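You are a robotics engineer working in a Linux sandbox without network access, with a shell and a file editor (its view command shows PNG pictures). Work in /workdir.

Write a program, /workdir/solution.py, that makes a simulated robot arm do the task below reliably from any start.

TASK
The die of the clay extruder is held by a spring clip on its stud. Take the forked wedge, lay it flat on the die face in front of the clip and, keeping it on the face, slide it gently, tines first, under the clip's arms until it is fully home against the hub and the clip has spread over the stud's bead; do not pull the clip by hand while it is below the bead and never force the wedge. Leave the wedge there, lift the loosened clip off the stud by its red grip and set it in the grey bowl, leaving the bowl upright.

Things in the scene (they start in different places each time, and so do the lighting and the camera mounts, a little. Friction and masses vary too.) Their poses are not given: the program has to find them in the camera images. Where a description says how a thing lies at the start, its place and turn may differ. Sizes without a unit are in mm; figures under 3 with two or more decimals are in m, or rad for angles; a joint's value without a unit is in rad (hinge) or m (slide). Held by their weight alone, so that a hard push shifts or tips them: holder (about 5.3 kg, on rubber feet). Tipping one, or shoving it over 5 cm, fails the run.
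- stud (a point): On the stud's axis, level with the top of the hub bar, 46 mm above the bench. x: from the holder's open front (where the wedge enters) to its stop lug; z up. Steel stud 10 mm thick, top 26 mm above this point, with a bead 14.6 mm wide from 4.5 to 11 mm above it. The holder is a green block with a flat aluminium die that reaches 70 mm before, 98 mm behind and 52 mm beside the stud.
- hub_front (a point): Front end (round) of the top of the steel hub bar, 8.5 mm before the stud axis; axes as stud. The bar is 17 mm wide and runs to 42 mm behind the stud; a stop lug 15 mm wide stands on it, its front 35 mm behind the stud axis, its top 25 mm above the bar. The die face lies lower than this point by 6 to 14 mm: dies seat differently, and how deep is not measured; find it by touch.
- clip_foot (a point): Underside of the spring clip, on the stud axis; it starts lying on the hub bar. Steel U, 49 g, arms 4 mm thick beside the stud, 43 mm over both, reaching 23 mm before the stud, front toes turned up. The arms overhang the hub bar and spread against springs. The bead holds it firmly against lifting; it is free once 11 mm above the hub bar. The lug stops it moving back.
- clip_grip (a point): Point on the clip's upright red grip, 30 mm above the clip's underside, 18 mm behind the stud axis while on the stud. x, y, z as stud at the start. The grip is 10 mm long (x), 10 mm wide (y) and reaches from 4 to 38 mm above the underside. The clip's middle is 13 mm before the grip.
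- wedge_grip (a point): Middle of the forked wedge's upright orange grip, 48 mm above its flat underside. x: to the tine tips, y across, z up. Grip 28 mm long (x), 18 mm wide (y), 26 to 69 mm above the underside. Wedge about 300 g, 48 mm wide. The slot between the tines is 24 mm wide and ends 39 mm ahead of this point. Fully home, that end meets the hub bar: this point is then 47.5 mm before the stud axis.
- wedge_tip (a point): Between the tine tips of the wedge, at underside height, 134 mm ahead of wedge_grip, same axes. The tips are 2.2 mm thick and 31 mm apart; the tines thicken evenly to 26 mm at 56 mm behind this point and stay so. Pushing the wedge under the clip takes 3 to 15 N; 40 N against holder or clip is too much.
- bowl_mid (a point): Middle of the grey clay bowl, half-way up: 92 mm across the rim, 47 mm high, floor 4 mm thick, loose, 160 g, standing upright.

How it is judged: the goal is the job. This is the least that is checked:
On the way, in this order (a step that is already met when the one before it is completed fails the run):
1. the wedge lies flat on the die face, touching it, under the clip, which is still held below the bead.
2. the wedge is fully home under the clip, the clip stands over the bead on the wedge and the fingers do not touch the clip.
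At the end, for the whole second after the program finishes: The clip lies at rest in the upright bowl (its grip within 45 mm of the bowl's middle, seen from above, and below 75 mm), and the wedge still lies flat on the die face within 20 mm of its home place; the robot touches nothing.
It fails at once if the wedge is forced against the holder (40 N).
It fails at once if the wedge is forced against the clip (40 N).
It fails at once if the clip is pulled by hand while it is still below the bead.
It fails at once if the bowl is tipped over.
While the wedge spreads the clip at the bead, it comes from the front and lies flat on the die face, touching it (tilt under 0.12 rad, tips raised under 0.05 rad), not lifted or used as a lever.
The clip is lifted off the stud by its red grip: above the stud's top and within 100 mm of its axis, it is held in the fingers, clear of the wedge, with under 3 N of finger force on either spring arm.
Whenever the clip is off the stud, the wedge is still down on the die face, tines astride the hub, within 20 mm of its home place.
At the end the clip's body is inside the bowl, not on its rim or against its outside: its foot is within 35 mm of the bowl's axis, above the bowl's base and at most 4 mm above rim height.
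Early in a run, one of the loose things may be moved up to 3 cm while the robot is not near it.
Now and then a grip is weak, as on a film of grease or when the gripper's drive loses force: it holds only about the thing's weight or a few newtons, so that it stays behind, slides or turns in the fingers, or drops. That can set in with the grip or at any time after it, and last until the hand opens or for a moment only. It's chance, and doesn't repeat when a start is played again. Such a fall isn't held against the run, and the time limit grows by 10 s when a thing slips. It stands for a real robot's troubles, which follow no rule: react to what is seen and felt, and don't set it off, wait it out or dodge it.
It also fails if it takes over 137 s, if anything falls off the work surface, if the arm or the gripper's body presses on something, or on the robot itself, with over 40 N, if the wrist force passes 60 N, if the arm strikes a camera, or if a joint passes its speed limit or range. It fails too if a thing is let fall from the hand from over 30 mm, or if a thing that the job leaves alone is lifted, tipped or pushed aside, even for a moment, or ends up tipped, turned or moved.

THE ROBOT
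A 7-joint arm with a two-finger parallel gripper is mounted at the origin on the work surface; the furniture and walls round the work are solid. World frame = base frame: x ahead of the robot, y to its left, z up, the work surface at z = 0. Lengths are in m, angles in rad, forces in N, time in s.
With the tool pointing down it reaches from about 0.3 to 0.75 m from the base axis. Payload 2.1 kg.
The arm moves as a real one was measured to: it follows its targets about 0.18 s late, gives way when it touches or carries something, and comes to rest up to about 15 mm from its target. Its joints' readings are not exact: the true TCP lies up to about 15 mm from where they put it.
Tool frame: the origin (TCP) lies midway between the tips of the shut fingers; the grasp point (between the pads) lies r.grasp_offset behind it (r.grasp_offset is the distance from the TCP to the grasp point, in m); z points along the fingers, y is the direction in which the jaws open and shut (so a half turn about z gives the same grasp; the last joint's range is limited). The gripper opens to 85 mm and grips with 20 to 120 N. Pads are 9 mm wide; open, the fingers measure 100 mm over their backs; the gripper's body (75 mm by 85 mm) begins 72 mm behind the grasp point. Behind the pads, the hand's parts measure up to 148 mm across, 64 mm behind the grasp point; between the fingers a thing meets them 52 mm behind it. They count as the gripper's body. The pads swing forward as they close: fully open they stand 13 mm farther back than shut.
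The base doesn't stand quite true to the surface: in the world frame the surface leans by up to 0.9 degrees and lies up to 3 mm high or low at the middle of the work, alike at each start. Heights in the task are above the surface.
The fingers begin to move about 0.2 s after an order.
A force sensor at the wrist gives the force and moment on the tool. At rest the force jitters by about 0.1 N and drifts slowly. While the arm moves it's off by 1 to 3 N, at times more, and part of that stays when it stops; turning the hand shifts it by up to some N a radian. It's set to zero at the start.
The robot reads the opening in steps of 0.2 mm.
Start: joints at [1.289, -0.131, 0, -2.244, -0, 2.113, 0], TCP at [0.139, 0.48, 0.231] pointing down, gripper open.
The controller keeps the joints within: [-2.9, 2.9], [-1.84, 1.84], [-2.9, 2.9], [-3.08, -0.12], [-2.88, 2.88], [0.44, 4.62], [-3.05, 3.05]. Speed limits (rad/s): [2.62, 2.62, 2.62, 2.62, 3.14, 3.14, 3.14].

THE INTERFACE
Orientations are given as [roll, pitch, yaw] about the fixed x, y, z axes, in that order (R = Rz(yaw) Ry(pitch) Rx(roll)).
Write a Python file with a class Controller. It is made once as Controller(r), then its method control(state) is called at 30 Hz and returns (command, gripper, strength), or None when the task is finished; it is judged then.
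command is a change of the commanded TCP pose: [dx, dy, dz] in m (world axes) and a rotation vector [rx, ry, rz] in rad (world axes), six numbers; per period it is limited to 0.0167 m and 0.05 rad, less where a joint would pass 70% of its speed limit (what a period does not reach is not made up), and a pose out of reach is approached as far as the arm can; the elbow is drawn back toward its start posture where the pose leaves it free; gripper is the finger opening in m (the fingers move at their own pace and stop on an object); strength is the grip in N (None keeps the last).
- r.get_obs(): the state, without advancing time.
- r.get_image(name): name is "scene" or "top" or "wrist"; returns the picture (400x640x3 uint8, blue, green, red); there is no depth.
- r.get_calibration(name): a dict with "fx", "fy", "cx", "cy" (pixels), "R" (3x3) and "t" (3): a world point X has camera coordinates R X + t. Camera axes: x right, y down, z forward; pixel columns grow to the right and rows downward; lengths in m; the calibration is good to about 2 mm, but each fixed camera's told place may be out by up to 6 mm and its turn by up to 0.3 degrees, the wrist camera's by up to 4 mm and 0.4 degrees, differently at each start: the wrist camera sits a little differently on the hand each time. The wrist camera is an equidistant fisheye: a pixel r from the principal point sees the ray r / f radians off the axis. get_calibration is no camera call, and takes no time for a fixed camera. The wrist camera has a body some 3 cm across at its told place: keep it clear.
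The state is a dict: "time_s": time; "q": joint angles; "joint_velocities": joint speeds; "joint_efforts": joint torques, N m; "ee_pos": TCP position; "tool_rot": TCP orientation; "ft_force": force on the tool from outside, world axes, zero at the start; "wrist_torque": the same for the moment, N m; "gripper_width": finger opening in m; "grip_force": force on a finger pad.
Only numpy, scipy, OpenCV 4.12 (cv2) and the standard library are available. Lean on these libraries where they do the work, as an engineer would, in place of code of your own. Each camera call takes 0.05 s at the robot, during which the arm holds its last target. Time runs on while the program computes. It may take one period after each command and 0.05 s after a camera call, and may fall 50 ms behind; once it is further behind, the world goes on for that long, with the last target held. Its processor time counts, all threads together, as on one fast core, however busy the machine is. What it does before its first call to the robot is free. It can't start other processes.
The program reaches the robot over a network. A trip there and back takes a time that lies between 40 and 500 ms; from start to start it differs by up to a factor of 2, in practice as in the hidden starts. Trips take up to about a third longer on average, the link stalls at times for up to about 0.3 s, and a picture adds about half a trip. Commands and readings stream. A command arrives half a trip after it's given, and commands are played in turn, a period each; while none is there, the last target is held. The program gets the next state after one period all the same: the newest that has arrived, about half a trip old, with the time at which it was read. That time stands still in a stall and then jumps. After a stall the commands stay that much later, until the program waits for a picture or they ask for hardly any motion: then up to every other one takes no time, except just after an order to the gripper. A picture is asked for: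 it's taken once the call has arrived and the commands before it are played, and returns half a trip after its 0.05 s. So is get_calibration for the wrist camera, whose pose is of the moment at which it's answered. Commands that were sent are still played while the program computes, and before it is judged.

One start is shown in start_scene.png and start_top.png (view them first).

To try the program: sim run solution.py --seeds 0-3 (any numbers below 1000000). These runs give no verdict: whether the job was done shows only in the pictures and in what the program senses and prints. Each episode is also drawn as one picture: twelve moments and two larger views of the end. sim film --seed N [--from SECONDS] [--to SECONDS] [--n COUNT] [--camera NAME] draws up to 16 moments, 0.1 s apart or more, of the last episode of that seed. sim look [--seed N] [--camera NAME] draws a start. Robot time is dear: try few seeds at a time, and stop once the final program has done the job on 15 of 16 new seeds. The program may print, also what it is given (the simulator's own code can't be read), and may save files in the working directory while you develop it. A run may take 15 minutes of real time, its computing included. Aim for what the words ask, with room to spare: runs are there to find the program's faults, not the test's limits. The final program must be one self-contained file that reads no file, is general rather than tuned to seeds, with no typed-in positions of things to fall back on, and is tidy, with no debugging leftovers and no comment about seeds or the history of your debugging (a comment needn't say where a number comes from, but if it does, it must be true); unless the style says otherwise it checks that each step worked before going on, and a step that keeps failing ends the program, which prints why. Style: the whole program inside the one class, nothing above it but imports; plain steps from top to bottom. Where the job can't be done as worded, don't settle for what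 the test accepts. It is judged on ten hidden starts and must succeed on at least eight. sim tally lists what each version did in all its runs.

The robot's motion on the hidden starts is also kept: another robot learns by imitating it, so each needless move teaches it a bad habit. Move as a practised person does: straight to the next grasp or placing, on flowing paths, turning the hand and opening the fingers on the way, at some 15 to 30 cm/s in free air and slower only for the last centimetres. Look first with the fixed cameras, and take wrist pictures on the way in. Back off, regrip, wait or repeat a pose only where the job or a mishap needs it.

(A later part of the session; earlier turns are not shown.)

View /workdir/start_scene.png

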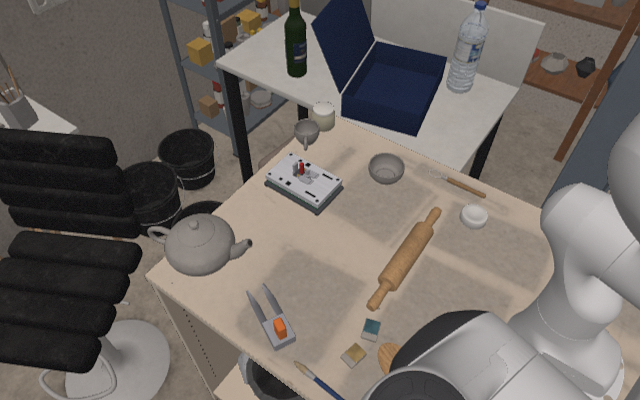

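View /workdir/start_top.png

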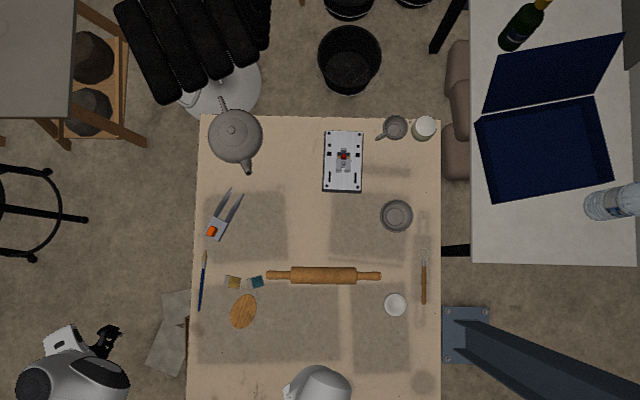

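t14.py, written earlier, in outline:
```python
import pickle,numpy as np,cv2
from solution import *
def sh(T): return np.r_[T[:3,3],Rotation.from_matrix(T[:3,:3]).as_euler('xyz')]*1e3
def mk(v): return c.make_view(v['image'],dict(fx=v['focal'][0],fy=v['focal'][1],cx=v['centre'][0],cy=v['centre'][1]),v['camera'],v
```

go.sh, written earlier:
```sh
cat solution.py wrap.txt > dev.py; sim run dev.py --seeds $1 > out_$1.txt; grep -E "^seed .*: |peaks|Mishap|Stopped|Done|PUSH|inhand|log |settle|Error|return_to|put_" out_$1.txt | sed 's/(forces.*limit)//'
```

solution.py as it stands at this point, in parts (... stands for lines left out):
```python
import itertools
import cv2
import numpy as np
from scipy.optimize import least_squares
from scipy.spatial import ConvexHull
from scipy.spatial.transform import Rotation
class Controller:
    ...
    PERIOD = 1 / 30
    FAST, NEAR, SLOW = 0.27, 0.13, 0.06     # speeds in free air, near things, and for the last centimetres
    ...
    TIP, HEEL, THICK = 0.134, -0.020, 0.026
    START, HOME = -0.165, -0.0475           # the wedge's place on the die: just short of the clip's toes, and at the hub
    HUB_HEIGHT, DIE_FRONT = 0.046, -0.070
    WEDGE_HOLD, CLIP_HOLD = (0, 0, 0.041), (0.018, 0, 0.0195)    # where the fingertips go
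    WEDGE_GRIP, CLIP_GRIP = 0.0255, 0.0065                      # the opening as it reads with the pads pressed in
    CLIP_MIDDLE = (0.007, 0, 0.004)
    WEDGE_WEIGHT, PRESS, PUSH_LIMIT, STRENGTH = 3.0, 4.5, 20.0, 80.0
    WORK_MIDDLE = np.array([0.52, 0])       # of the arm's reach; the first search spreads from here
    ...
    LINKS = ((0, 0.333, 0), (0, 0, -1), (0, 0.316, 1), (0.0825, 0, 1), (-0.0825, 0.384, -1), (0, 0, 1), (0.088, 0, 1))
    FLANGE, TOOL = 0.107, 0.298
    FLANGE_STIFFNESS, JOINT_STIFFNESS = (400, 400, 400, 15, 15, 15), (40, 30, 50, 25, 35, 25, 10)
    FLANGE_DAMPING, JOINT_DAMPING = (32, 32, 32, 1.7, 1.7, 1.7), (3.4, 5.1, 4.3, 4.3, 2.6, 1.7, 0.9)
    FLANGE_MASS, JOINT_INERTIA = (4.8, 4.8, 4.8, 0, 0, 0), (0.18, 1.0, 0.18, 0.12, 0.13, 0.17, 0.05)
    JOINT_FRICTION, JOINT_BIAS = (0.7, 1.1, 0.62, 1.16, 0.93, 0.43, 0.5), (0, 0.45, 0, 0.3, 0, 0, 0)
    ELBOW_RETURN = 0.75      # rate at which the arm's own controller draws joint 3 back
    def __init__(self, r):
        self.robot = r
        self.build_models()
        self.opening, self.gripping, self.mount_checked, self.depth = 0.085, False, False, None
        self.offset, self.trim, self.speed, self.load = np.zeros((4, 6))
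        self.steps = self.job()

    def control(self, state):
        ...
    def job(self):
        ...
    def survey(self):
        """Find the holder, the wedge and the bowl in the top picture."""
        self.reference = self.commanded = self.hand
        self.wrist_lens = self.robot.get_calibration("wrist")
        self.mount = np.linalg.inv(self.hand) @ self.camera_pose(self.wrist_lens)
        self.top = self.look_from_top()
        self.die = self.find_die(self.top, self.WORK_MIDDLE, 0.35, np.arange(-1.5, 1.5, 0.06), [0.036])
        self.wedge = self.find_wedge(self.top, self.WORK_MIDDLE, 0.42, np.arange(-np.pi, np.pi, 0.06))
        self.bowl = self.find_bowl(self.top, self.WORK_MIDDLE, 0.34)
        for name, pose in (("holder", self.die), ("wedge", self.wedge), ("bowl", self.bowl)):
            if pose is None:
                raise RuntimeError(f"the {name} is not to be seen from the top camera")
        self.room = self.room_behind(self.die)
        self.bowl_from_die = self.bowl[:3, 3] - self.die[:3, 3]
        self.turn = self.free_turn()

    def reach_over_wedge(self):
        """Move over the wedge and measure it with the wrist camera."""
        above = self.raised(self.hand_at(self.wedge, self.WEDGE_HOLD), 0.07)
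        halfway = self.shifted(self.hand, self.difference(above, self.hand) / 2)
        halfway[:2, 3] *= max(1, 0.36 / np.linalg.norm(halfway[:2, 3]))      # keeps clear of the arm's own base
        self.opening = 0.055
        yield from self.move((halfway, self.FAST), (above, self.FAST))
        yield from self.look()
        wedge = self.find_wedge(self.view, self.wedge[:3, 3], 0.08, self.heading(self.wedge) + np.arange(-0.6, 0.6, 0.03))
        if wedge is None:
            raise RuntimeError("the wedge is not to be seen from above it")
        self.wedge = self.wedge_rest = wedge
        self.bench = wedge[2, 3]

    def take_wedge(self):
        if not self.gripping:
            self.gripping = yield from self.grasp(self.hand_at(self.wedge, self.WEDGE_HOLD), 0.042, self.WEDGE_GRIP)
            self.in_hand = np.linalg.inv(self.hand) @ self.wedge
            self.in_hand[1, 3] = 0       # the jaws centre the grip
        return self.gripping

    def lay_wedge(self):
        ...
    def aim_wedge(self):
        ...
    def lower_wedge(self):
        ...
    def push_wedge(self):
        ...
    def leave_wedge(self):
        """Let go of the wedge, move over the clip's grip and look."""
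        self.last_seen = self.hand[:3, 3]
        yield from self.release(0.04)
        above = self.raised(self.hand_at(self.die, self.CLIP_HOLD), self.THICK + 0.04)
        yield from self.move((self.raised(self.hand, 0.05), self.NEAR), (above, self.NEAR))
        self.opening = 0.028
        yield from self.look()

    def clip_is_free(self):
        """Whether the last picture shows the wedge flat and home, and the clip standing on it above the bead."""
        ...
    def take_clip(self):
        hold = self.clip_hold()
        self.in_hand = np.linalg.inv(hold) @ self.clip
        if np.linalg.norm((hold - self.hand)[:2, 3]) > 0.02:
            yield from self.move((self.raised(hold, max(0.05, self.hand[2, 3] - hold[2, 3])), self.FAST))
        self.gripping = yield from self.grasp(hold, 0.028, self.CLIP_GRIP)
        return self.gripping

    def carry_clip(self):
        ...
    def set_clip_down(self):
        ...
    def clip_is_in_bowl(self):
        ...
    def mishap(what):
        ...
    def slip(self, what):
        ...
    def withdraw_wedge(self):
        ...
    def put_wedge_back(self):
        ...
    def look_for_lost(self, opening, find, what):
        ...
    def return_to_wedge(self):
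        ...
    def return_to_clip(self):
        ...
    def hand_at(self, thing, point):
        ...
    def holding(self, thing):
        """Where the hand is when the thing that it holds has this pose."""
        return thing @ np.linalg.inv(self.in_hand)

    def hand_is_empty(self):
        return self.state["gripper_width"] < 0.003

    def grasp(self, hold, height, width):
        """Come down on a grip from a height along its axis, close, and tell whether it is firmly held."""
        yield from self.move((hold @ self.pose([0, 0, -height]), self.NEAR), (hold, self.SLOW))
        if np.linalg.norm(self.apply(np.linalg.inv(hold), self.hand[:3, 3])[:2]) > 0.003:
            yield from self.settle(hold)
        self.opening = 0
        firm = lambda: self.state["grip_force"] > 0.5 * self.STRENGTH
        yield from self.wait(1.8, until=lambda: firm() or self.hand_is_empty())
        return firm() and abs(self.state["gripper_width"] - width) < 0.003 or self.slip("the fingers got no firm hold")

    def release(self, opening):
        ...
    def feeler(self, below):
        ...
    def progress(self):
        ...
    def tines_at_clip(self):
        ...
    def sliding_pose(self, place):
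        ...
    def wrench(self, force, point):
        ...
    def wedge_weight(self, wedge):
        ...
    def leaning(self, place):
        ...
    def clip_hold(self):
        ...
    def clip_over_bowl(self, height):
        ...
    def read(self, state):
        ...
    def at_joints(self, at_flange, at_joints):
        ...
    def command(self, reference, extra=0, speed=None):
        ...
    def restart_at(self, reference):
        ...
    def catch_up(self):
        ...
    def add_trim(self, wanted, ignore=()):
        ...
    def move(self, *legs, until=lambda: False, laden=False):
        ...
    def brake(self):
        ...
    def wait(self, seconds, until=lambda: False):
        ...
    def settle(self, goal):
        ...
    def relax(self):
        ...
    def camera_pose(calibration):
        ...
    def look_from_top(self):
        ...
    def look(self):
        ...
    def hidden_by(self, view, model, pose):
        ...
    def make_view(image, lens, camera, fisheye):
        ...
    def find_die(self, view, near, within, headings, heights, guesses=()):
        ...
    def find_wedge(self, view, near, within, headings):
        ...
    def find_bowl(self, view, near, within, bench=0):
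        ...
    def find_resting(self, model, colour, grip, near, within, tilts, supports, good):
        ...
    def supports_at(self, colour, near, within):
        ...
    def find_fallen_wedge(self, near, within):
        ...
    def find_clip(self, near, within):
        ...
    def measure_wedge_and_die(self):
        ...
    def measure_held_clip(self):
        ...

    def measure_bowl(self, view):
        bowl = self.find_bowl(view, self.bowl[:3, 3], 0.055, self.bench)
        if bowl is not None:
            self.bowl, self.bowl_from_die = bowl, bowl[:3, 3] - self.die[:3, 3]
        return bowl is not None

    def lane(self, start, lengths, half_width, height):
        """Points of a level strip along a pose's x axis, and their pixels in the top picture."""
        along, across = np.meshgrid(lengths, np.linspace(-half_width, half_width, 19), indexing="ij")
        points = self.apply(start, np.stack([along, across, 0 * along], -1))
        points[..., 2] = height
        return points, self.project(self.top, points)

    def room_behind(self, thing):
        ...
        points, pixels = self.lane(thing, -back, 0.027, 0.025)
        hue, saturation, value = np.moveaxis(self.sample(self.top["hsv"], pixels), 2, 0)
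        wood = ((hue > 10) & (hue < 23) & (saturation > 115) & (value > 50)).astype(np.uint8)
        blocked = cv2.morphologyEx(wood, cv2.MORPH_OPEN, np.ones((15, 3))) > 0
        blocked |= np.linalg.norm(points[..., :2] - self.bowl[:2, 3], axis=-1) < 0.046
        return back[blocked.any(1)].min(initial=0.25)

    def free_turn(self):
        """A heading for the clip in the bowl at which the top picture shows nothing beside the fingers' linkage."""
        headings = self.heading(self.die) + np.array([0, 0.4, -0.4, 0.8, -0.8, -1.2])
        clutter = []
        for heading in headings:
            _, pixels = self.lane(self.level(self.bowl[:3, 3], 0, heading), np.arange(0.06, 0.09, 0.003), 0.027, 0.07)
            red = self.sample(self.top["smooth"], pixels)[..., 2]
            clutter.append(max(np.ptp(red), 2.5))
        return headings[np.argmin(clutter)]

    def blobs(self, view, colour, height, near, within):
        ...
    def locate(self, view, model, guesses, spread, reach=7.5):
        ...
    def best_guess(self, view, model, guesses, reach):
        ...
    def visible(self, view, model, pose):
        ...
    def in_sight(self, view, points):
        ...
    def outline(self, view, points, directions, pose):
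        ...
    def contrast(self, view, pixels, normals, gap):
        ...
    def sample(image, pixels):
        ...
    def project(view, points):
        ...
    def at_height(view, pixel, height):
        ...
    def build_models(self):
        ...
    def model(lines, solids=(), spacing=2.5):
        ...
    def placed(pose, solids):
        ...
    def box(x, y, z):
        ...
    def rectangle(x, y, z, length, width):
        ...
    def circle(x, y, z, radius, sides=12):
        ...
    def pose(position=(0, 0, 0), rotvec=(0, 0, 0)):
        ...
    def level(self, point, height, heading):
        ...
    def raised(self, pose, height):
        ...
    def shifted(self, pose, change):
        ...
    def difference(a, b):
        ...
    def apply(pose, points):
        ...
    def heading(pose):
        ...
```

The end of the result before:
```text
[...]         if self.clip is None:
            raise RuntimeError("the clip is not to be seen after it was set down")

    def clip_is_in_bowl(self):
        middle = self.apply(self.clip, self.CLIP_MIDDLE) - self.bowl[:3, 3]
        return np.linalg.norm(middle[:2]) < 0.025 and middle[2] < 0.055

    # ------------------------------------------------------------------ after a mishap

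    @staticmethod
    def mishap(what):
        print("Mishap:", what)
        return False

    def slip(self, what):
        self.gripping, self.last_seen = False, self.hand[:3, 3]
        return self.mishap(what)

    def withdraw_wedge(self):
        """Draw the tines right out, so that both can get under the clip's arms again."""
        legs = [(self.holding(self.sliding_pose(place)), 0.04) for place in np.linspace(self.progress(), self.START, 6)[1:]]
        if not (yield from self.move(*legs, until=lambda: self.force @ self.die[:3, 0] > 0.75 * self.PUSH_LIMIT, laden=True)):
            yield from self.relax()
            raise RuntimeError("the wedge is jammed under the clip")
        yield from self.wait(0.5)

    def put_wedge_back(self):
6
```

```bash
cd /workdir && cat t16.py; python3 - <<'E'
import pickle,glob,numpy as np
np.set_printoptions(precision=0,suppress=True)
for f in sorted(glob.glob('d/r_*.pk')):
    L,V,F=pickle.load(open(f,'rb'));D=[x for x in F if x[1]=='die'];B=[x for x in F if x[1]=='bowl']
    if len(B)>1: a=(np.linalg.inv(D[0][2])@B[0][2])[:2,3]*1e3;b=(np.linalg.inv(D[-1][2])@B[1][2])[:2,3]*1e3;print(f,a,b,b-a,(D[-1][2]-D[0][2])[:2,3]*1e3)
E
```

```text
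from t14 import *
L=pickle.load(open('d/looks.pk','rb'))
for s,(im,cal) in L.items():
    c.top=v=c.make_view(im,cal,c.camera_pose(cal),False);c.die=c.find_die(v,c.WORK_MIDDLE,.35,np.arange(-1.5,1.5,.06));c.bowl=c.find_bowl(v,c.WORK_MIDDLE,.34);w=c.find_wedge(v,c.WORK_MIDDLE,.42,np.arange(-np.pi,np.pi,.06))
    a=c.heading(c.die);print(s,'room %.0f exp %.0f'%(c.room_behind(c.die)*1e3,(c.die[0,3]-.342-.027*abs(np.sin(a)))/np.cos(a)*1e3),'y %.0f'%(1e3*c.apply(c.die,[-.17,0,0])[1]),'wroom %.0f'%(c.room_behind(w)*1e3),c.bowl[:2,3]*1e3,'turn %.1f'%(c.free_turn()-a),end='\n' if s%2 else '  |  ')
d/r_479_-79.pk [ -38. -141.] [ -39. -147.] [-0. -7.] [  7. -18.]
d/r_490_1.pk [-95. 141.] [-95. 144.] [0. 3.] [ 6. -0.]
d/r_512_38.pk [-154.  156.] [-155.  159.] [-1.  3.] [ 2. -7.]
d/r_514_92.pk [ -77. -318.] [ -59. -309.] [18.  9.] [ 4. -8.]
d/r_515_74.pk [-132. -173.] [-133. -177.] [-0. -4.] [ 13. -10.]
d/r_522_-57.pk [-81. 257.] [-78. 265.] [3. 8.] [12.  1.]
d/r_531_-72.pk [-118. -129.] [-119. -133.] [-1. -4.] [ 7. -4.]
d/r_532_23.pk [-117.  191.] [-116.  197.] [0. 6.] [ 7. -3.]
d/r_547_-98.pk [-159.  -77.] [-139.  -70.] [20.  7.] [  6. -18.]
d/r_549_-90.pk [-113.  205.] [-86. 204.] [27. -1.] [15.  1.]
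d/r_551_-31.pk [-158.   85.] [-133.  102.] [26. 18.] [  2. -14.]
d/r_551_-62.pk [-56. 327.] [-80. 325.] [-24.  -2.] [ 9. -0.]
d/r_559_10.pk [-141. -102.] [-141. -105.] [ 0. -3.] [16.  0.]
d/r_560_12.pk [-108. -247.] [-119. -269.] [-11. -21.] [12. -4.]
d/r_567_64.pk [-163.  151.] [-166.  136.] [ -3. -15.] [16. -5.]
d/r_569_54.pk [   8. -254.] [ -15. -264.] [-23. -10.] [20. -4.]
d/r_572_54.pk [-87. 124.] [-69. 128.] [18.  4.] [13.  2.]
d/r_581_-61.pk [-167.  283.] [-160.  268.] [  7. -15.] [ 9. -1.]
d/r_588_-20.pk [-145.  213.] [-147.  203.] [ -2. -10.] [  3. -13.]
d/r_592_54.pk [-172.  230.] [-152.  222.] [20. -7.] [11.  2.]
d/r_596_-30.pk [-47. 235.] [-41. 252.] [ 6. 17.] [  5. -13.]
d/r_597_30.pk [ -55. -194.] [ -67. -217.] [-11. -23.] [20. -4.]
d/r_604_80.pk [-178.  103.] [-179.  134.] [-1. 32.] [ 4. -5.]
d/r_605_-29.pk [-160. -132.] [-179. -131.] [-19.   1.] [11.  4.]
```

```bash
cd /workdir && cat > t25.py <<'E'
from t14 import *
import glob
for f in sorted(glob.glob('d/r_*.pk')):
    if f[4:-3] in('515_74','604_80'):continue
    L,V,F=pickle.load(open(f,'rb'));D=[x for x in F if x[1]=='die'];B=[x for x in F if x[1]=='bowl'];Dw=[x for x in D if x[0]>0][0];W=[x for x in F if x[1]=='wedge' and x[0]==Dw[0]][-1]
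    if len(B)<2: continue
    tr=(np.linalg.inv(D[-1][2])@B[1][2])[:2,3]*1e3
    if abs(tr[1])>150: continue
    bench=[x for x in F if x[1]=='wedge' and x[0]>0][0][2][2,3]
    view=c.hidden_by(mk(V[Dw[0]]),c.wedge_model,W[2]);o=c.locate;fo=[]
    c.locate=lambda *a,**k:(lambda r:(fo.append(round(float(r[1]),2)),fo.append(0 if r[0] is None else len(c.visible(view,c.bowl_model,r[0])[0])),r)[2])(o(*a,**k))
    b=c.find_bowl(view,Dw[2][:3,3]+B[0][2][:3,3]-D[0][2][:3,3],.055,bench);c.locate=o
    print(f,tr,None if b is None else (np.linalg.inv(Dw[2])@b)[:2,3]*1e3-tr,fo)
    out.append(cv2.resize(draw(V[Dw[0]],view,[(c.bowl_model,b if b is not None else B[1][2])],2,(400,640)),(640,400)))
while len(out)%3: out.append(out[0]*0)
cv2.imwrite('m.png',np.vstack([np.hstack(out[i:i+3]) for i in range(0,len(out),3)]))
E
python3 t25.py
```

View /workdir/m.png

```text
d/r_479_-79.pk [ -38.6 -147.3] [-5.   4.8] [0.56, 128]
d/r_490_1.pk [-94.9 143.9] None [0.03, 62]
Traceback (most recent call last):
  File "/workdir/t25.py", line 14, in <module>
    out.append(cv2.resize(draw(V[Dw[0]],view,[(c.bowl_model,b if b is not None else B[1][2])],2,(400,640)),(640,400)))
                          ~~~~^^^^^^^^^^^^^^^^^^^^^^^^^^^^^^^^^^^^^^^^^^^^^^^^^^^^^^^^^^^^^^^^^^^^^^^^^^^^
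  File "/workdir/t14.py", line 12, in draw
    k=np.vstack(al);k=(k.min(0)+k.max(0))/2;x=int(np.clip(k[0]-size[1]/2,0,640-size[1]));y=int(np.clip(k[1]-size[0]/2,0,400-size[0]))
                       ~~~~~^^^
ValueError: zero-size array to reduction operation minimum which has no identity
```

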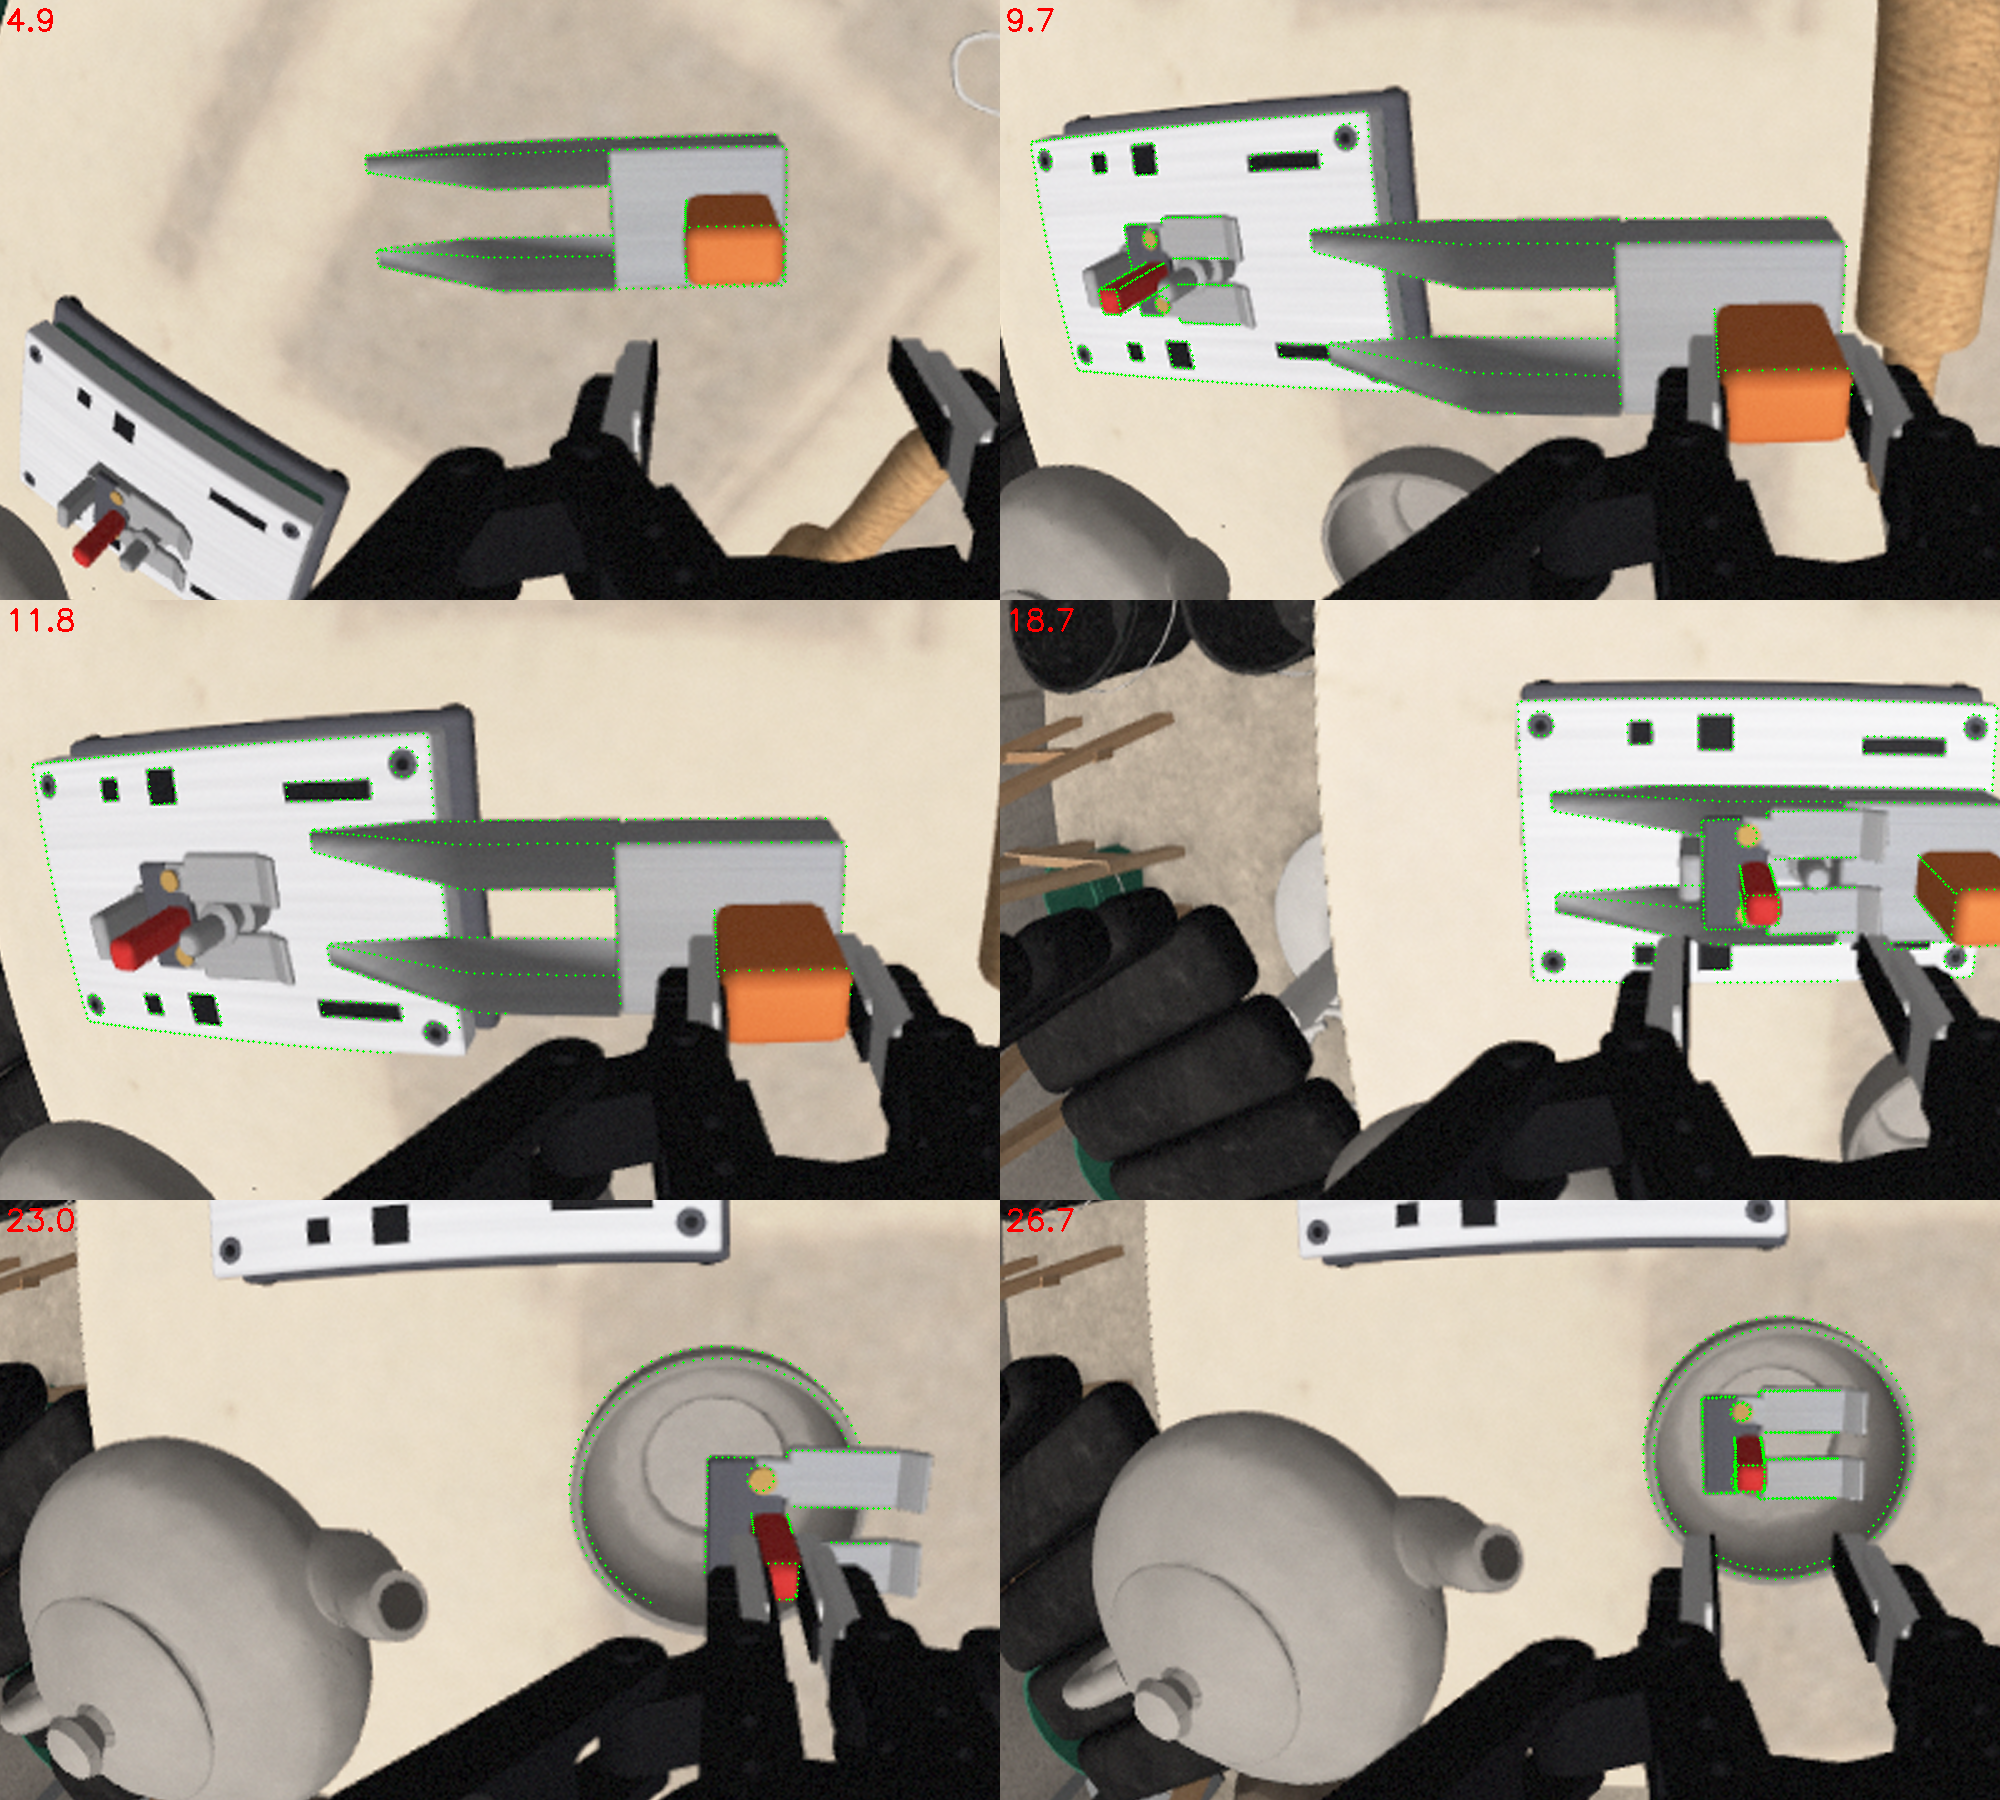

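```bash
cd /workdir && sed -i 's/    out.append(cv2.resize(draw.*/    o=V[Dw[0]]["image"].copy()\n    if b is not None:\n        for u in c.project(view,c.apply(b,c.visible(view,c.bowl_model,b)[0])): o[int(u[1]),int(u[0])]=(0,255,0)\n    out.append(cv2.putText(o,f[4:-3],(5,20),0,.7,(0,0,255),2))/' t25.py && python3 t25.py
```

View /workdir/m.png

```text
d/r_479_-79.pk [ -38.6 -147.3] [-5.   4.8] [0.56, 128]
d/r_490_1.pk [-94.9 143.9] None [0.03, 62]
d/r_531_-72.pk [-118.6 -133.1] [-0.3  1.6] [0.61, 153]
d/r_547_-98.pk [-138.8  -70.1] [-1.3  8.3] [0.98, 192]
d/r_551_-31.pk [-132.7  102.5] [-60.5 -60.3] [0.58, 33]
d/r_559_10.pk [-140.7 -105. ] [-1.3  2.3] [0.9, 192]
d/r_567_64.pk [-165.9  136.1] None [0.16, 43]
d/r_572_54.pk [-69.5 128. ] None [0.22, 66]
d/r_605_-29.pk [-179.  -131.1] [-8.3  3.1] [0.98, 192]
```

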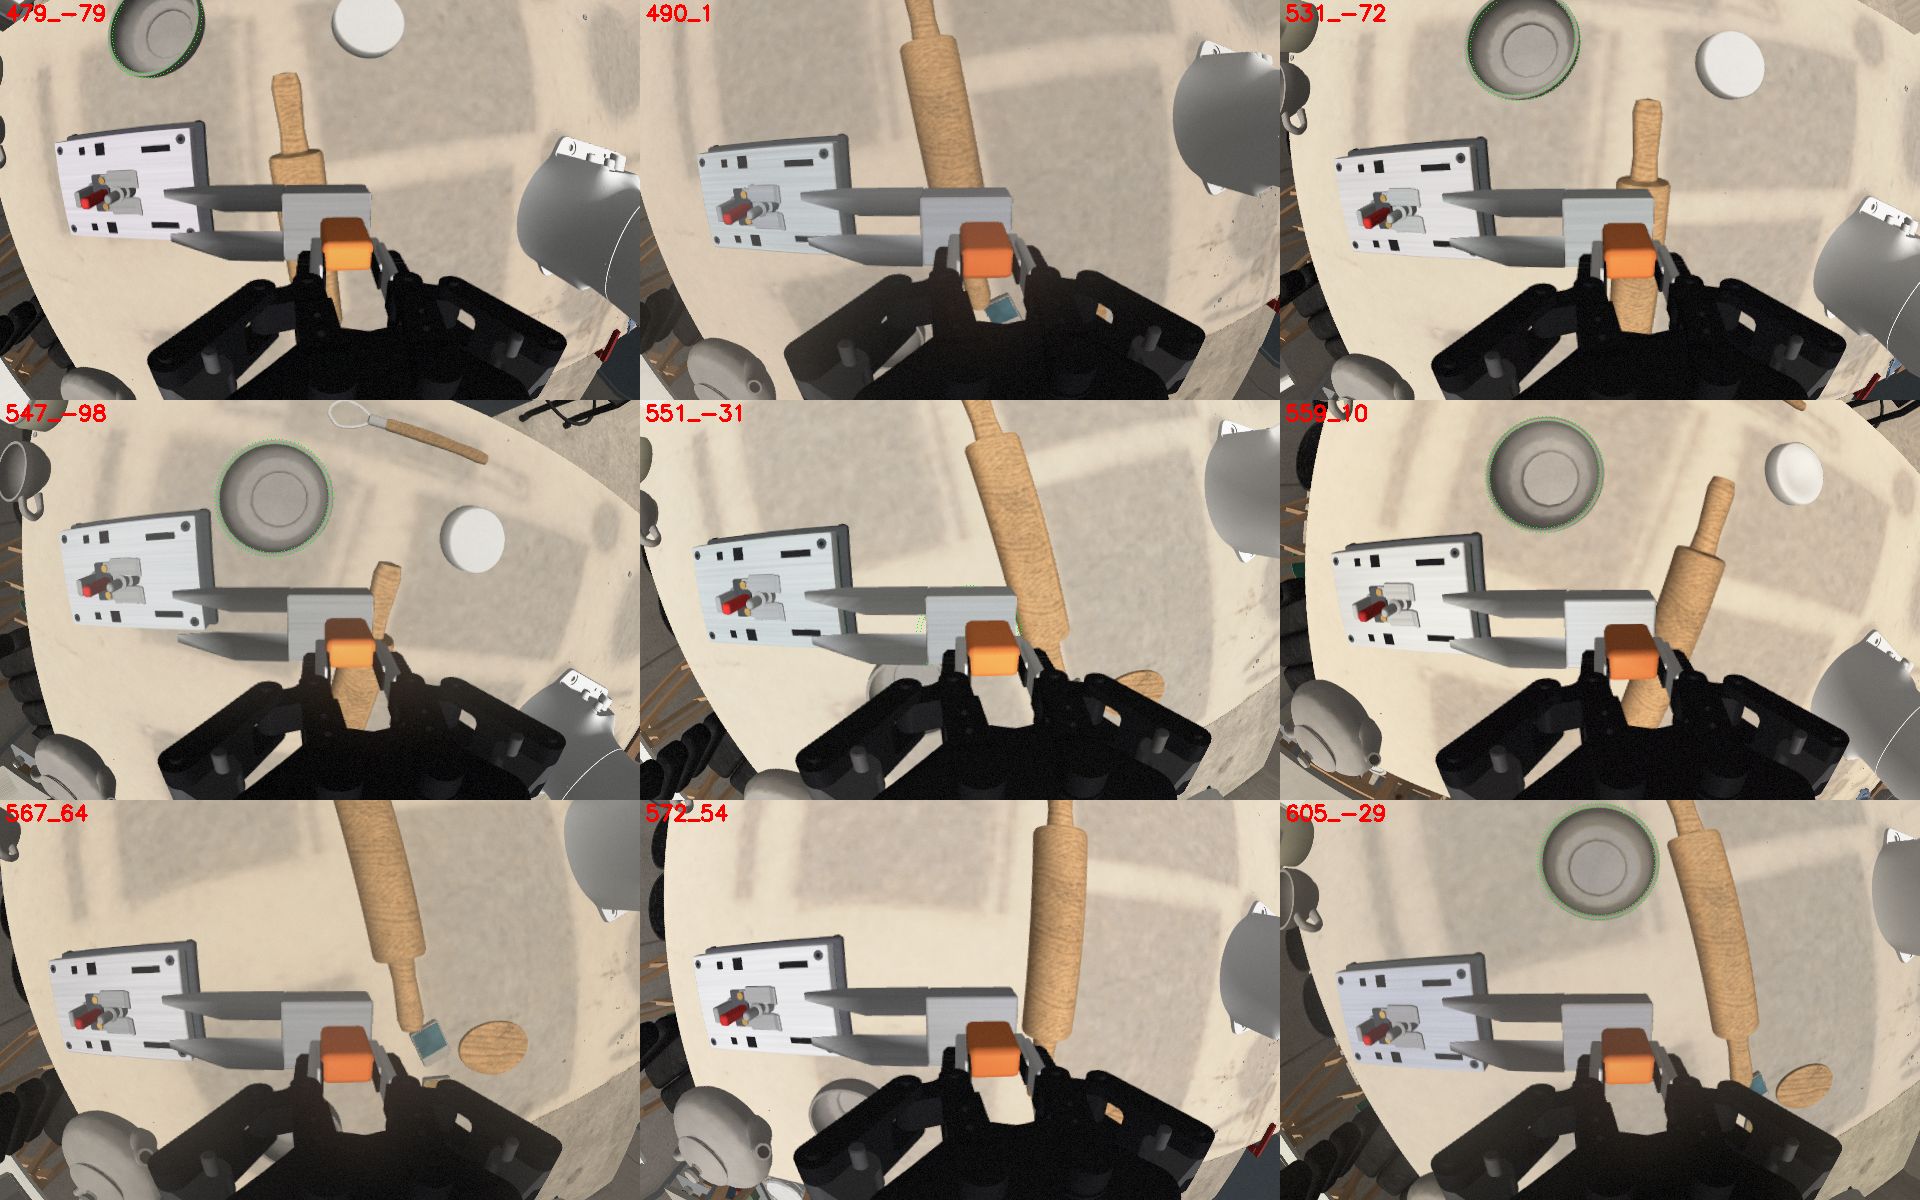

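```bash
cd /workdir && sim film --seed 114 --from 0 --to 7.5 --n 16 --camera top; sim film --seed 112 --from 0 --to 7.5 --n 16 --camera top
```

```text
picture: /workdir/pics/part_3_114.png
picture: /workdir/pics/part_4_112.png
```

View /workdir/pics/part_3_114.png

View /workdir/pics/part_4_112.png

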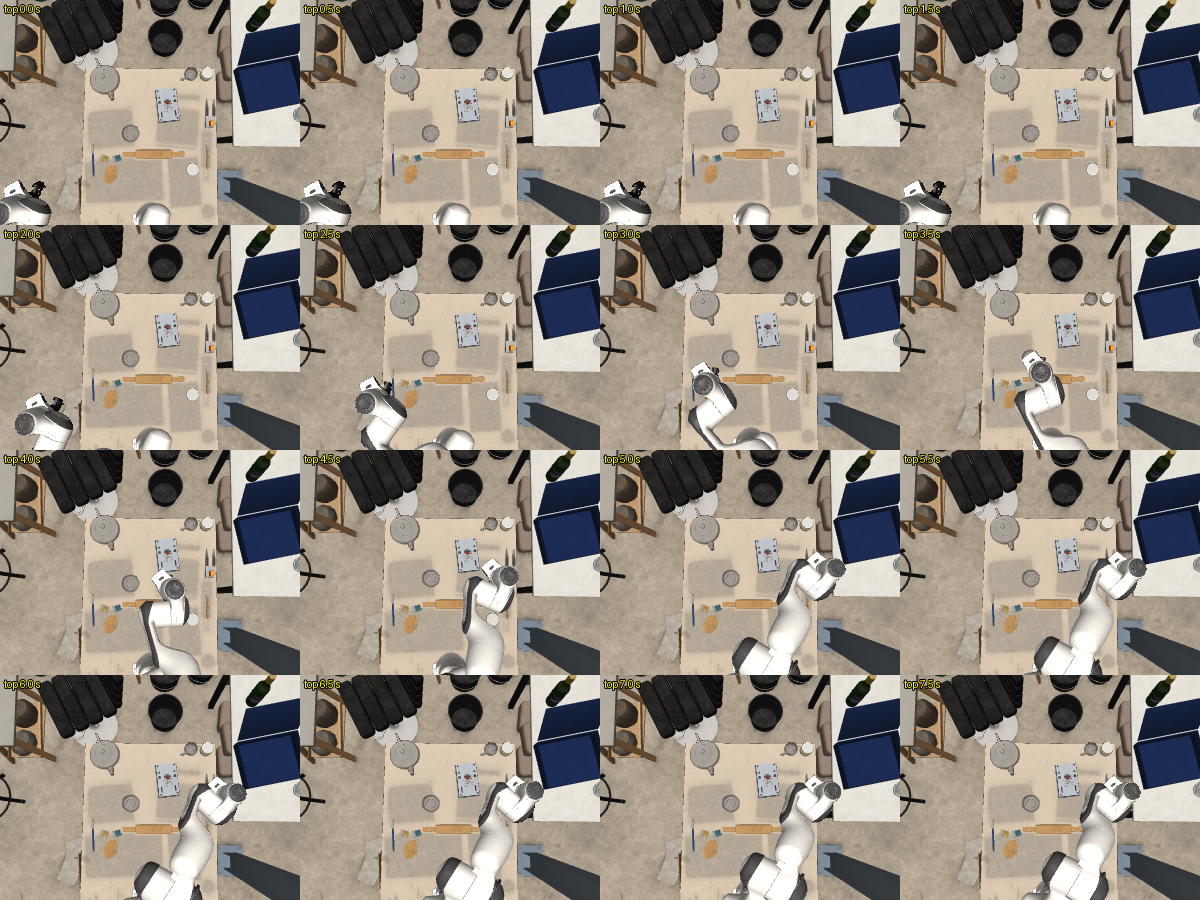

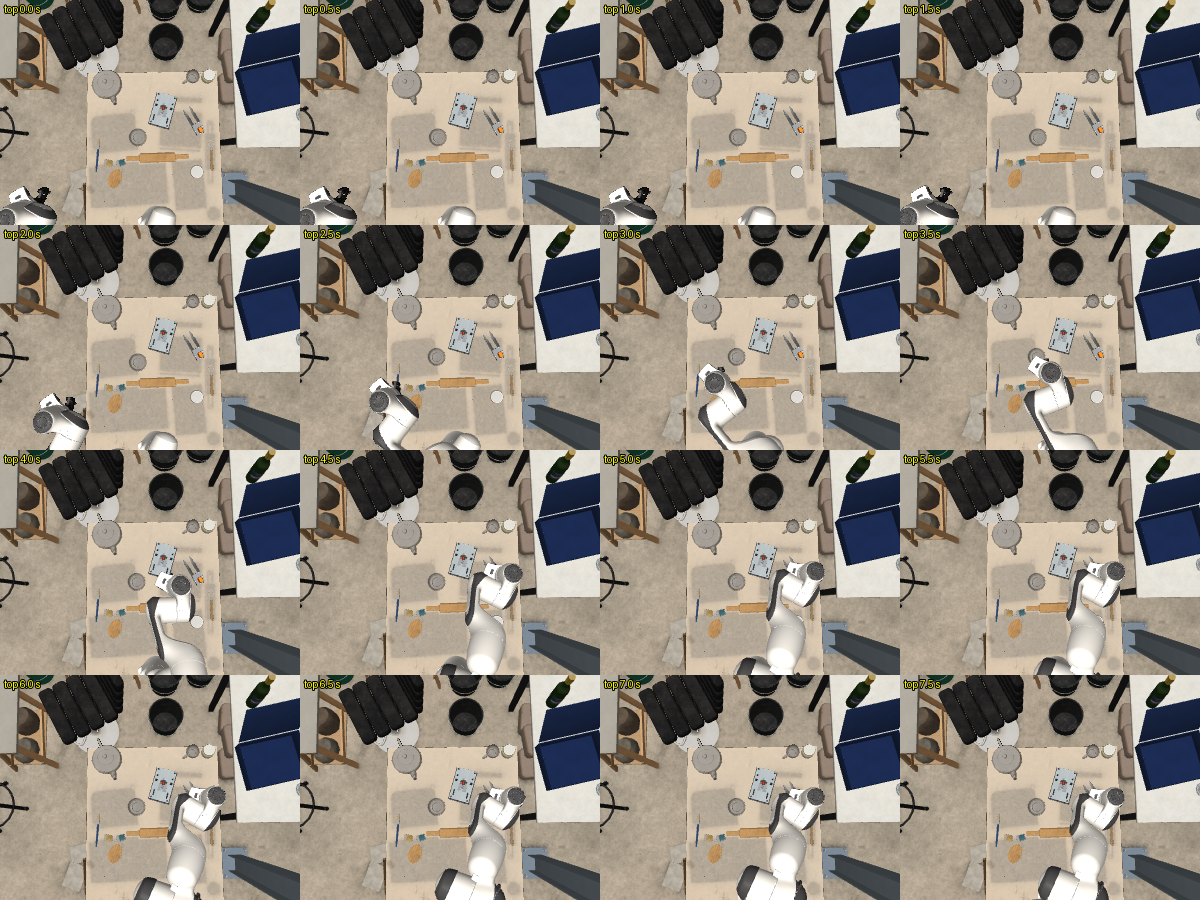

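```bash
cd /workdir && python3 - <<'E'
s=open('solution.py').read()
def rep(a,b,n=1):
    global s
    assert s.count(a)==n,a
    s=s.replace(a,b)
rep('''        self.room = self.room_behind(self.die)
        self.bowl_from_die = self.bowl[:3, 3] - self.die[:3, 3]
        self.turn = self.free_turn()
''','''
    def survey_again(self):
        """The bowl may have been moved since: see where it stands now, and what room there is for the wedge and the hand."""
        view = self.look_from_top()
        bowl = self.find_bowl(view, self.bowl[:3, 3], 0.036)
        if bowl is not None:
            self.bowl = bowl
        self.bowl_from_die = self.bowl[:3, 3] - self.die[:3, 3]
        self.room, self.turn = self.room_behind(self.die), self.free_turn(view)
''')
rep("self.opening, self.gripping, self.mount_checked, self.depth = 0.085, False, False, None","self.opening, self.gripping, self.mount_checked = 0.085, False, False\n        self.depth = self.room = None      # of the die below the hub, and in front of the holder")
rep('''            self.gripping = yield from self.grasp(self.hand_at(self.wedge, self.WEDGE_HOLD), 0.042, self.WEDGE_GRIP)
''','''            yield from self.close_on(self.hand_at(self.wedge, self.WEDGE_HOLD), 0.042)
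            if self.room is None:
                self.survey_again()      # while the fingers close
            self.gripping = yield from self.firm_hold(self.WEDGE_GRIP)
''')
rep('''        self.gripping = yield from self.grasp(hold, 0.028, self.CLIP_GRIP)
''','''        yield from self.close_on(hold, 0.028)
        self.gripping = yield from self.firm_hold(self.CLIP_GRIP)
''')
rep('''    def grasp(self, hold, height, width):
        """Come down on a grip from a height along its axis, close, and tell whether it is firmly held."""''','''    def close_on(self, hold, height):
        """Come down on a grip from a height along its axis, and order the fingers shut."""''')
rep('''        self.opening = 0
        firm =''','''        self.opening = 0
        yield from self.wait(0.1)

    def firm_hold(self, width):
        """Wait for the fingers to close, and tell whether they hold a thing of this width."""
        firm =''')
rep('''    def lane(self, start, lengths, half_width, height):
        """Points of a level strip along a pose's x axis, and their pixels in the top picture."""''','''    def lane(self, start, lengths, half_width, height):
        """Points of a level strip along a pose's x axis, and their pixels in a top picture."""''')
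rep('''    def free_turn(self):
        """A heading for the clip in the bowl at which the top picture''','''    def free_turn(self, view):
        """A heading for the clip in the bowl at which a top picture''')
rep('self.sample(self.top["smooth"], pixels)','self.sample(view["smooth"], pixels)')
open('solution.py','w').write(s)
E
sh go.sh 130-133; grep -E "bowl \[|\] (take|lay)_wedge" out_130-133.txt
```

```text
seed 130: ran (28.01 s, 0.83 s of it while the program computed)
  peaks : {'wrist_N': 14.63, 'joint_speed': 0.37}
    Done: the clip is in the bowl.
    PUSH beadF 13.4 pitch -12..25 |y| 1.4 tipz -1.6..1.6 end -47.7 bowlF 7.9 turn 0.00
    inhand [-0.4  0.1 -0.2 -1.  -8.9 -8.3]
    log 592_-1 room 0.25 depth 0.011375823351409436 t 25.9
seed 131: ran (30.05 s, 0.82 s of it while the program computed)
  peaks : {'wrist_N': 12.54, 'joint_speed': 0.38}
    Done: the clip is in the bowl.
    PUSH beadF 11.7 pitch -5..26 |y| 1.1 tipz -1.6..0.4 end -47.6 bowlF 7.0 turn 0.82
    inhand [-0.6  0.8 -1.5  6.9 -1.8 -6.7]
    log 582_87 room 0.25 depth 0.006520042980943885 t 27.7083
seed 132: ran (28.3 s, 0.88 s of it while the program computed)
  peaks : {'wrist_N': 10.72, 'joint_speed': 0.28}
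    Done: the clip is in the bowl.
    PUSH beadF 10.4 pitch -4..22 |y| 1.4 tipz -1.7..1.0 end -48.4 bowlF 7.3 turn 0.01
    inhand [-0.4  0.  -0.5 -6.   1.8 -3.7]
    log 622_-44 room 0.25 depth 0.01254490997164806 t 26.1167
seed 133: ran (27.55 s, 0.88 s of it while the program computed)
  peaks : {'wrist_N': 14.28, 'joint_speed': 0.31}
    Done: the clip is in the bowl.
    PUSH beadF 13.1 pitch -12..26 |y| 1.1 tipz -0.7..1.3 end -46.0 bowlF 4.9 turn 0.02
    inhand [-0.3 -1.  -0.3  1.   0.1 -3. ]
    log 588_65 room 0.25 depth 0.010047492100624361 t 25.55
seed 130 drawn, picture: /workdir/pics/film_35_130.png
seed 131 drawn, picture: /workdir/pics/film_35_131.png
seed 132 drawn, picture: /workdir/pics/film_35_132.png
seed 133 drawn, picture: /workdir/pics/film_35_133.png
        bowl [420.1 137.6   0.    0.   -0.   -0. ] 0.95
    [4.8] take_wedge
        bowl [420.1 137.5   0.    0.   -0.   -0. ] 0.93
    [7.1] lay_wedge
        bowl [431. 129.  -2.  -0.   0.  -0.] 0.75
        bowl [431.5 126.7   0.1  -0.   -0.    0. ] 0.65
        bowl [523.2 260.    0.    0.   -0.   -0. ] 0.77
    [5.2] take_wedge
        bowl [522.6 259.9   0.    0.   -0.   -0. ] 0.79
    [7.5] lay_wedge
        bowl [541.3 258.1   0.   -0.    0.    0. ] 0.72
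        bowl [543.2 255.3   0.7  -0.   -0.   -0. ] 0.66
        bowl [418.6 158.    0.   -0.   -0.   -0. ] 0.99
    [4.6] take_wedge
        bowl [418.9 158.1   0.    0.    0.    0. ] 0.99
    [7.0] lay_wedge
        bowl [424.4 157.7   4.2   0.    0.    0. ] 0.85
        bowl [425.5 155.5   4.8   0.    0.    0. ] 0.73
        bowl [401.4 262.    0.    0.   -0.    0. ] 0.95
    [4.4] take_wedge
        bowl [395.1 286.5   0.    0.   -0.   -0. ] 0.91
    [6.6] lay_wedge
        bowl [402.6 282.6   4.9   0.   -0.    0. ] 0.79
        bowl [402.9 281.8   5.8   0.   -0.   -0. ] 0.91
```

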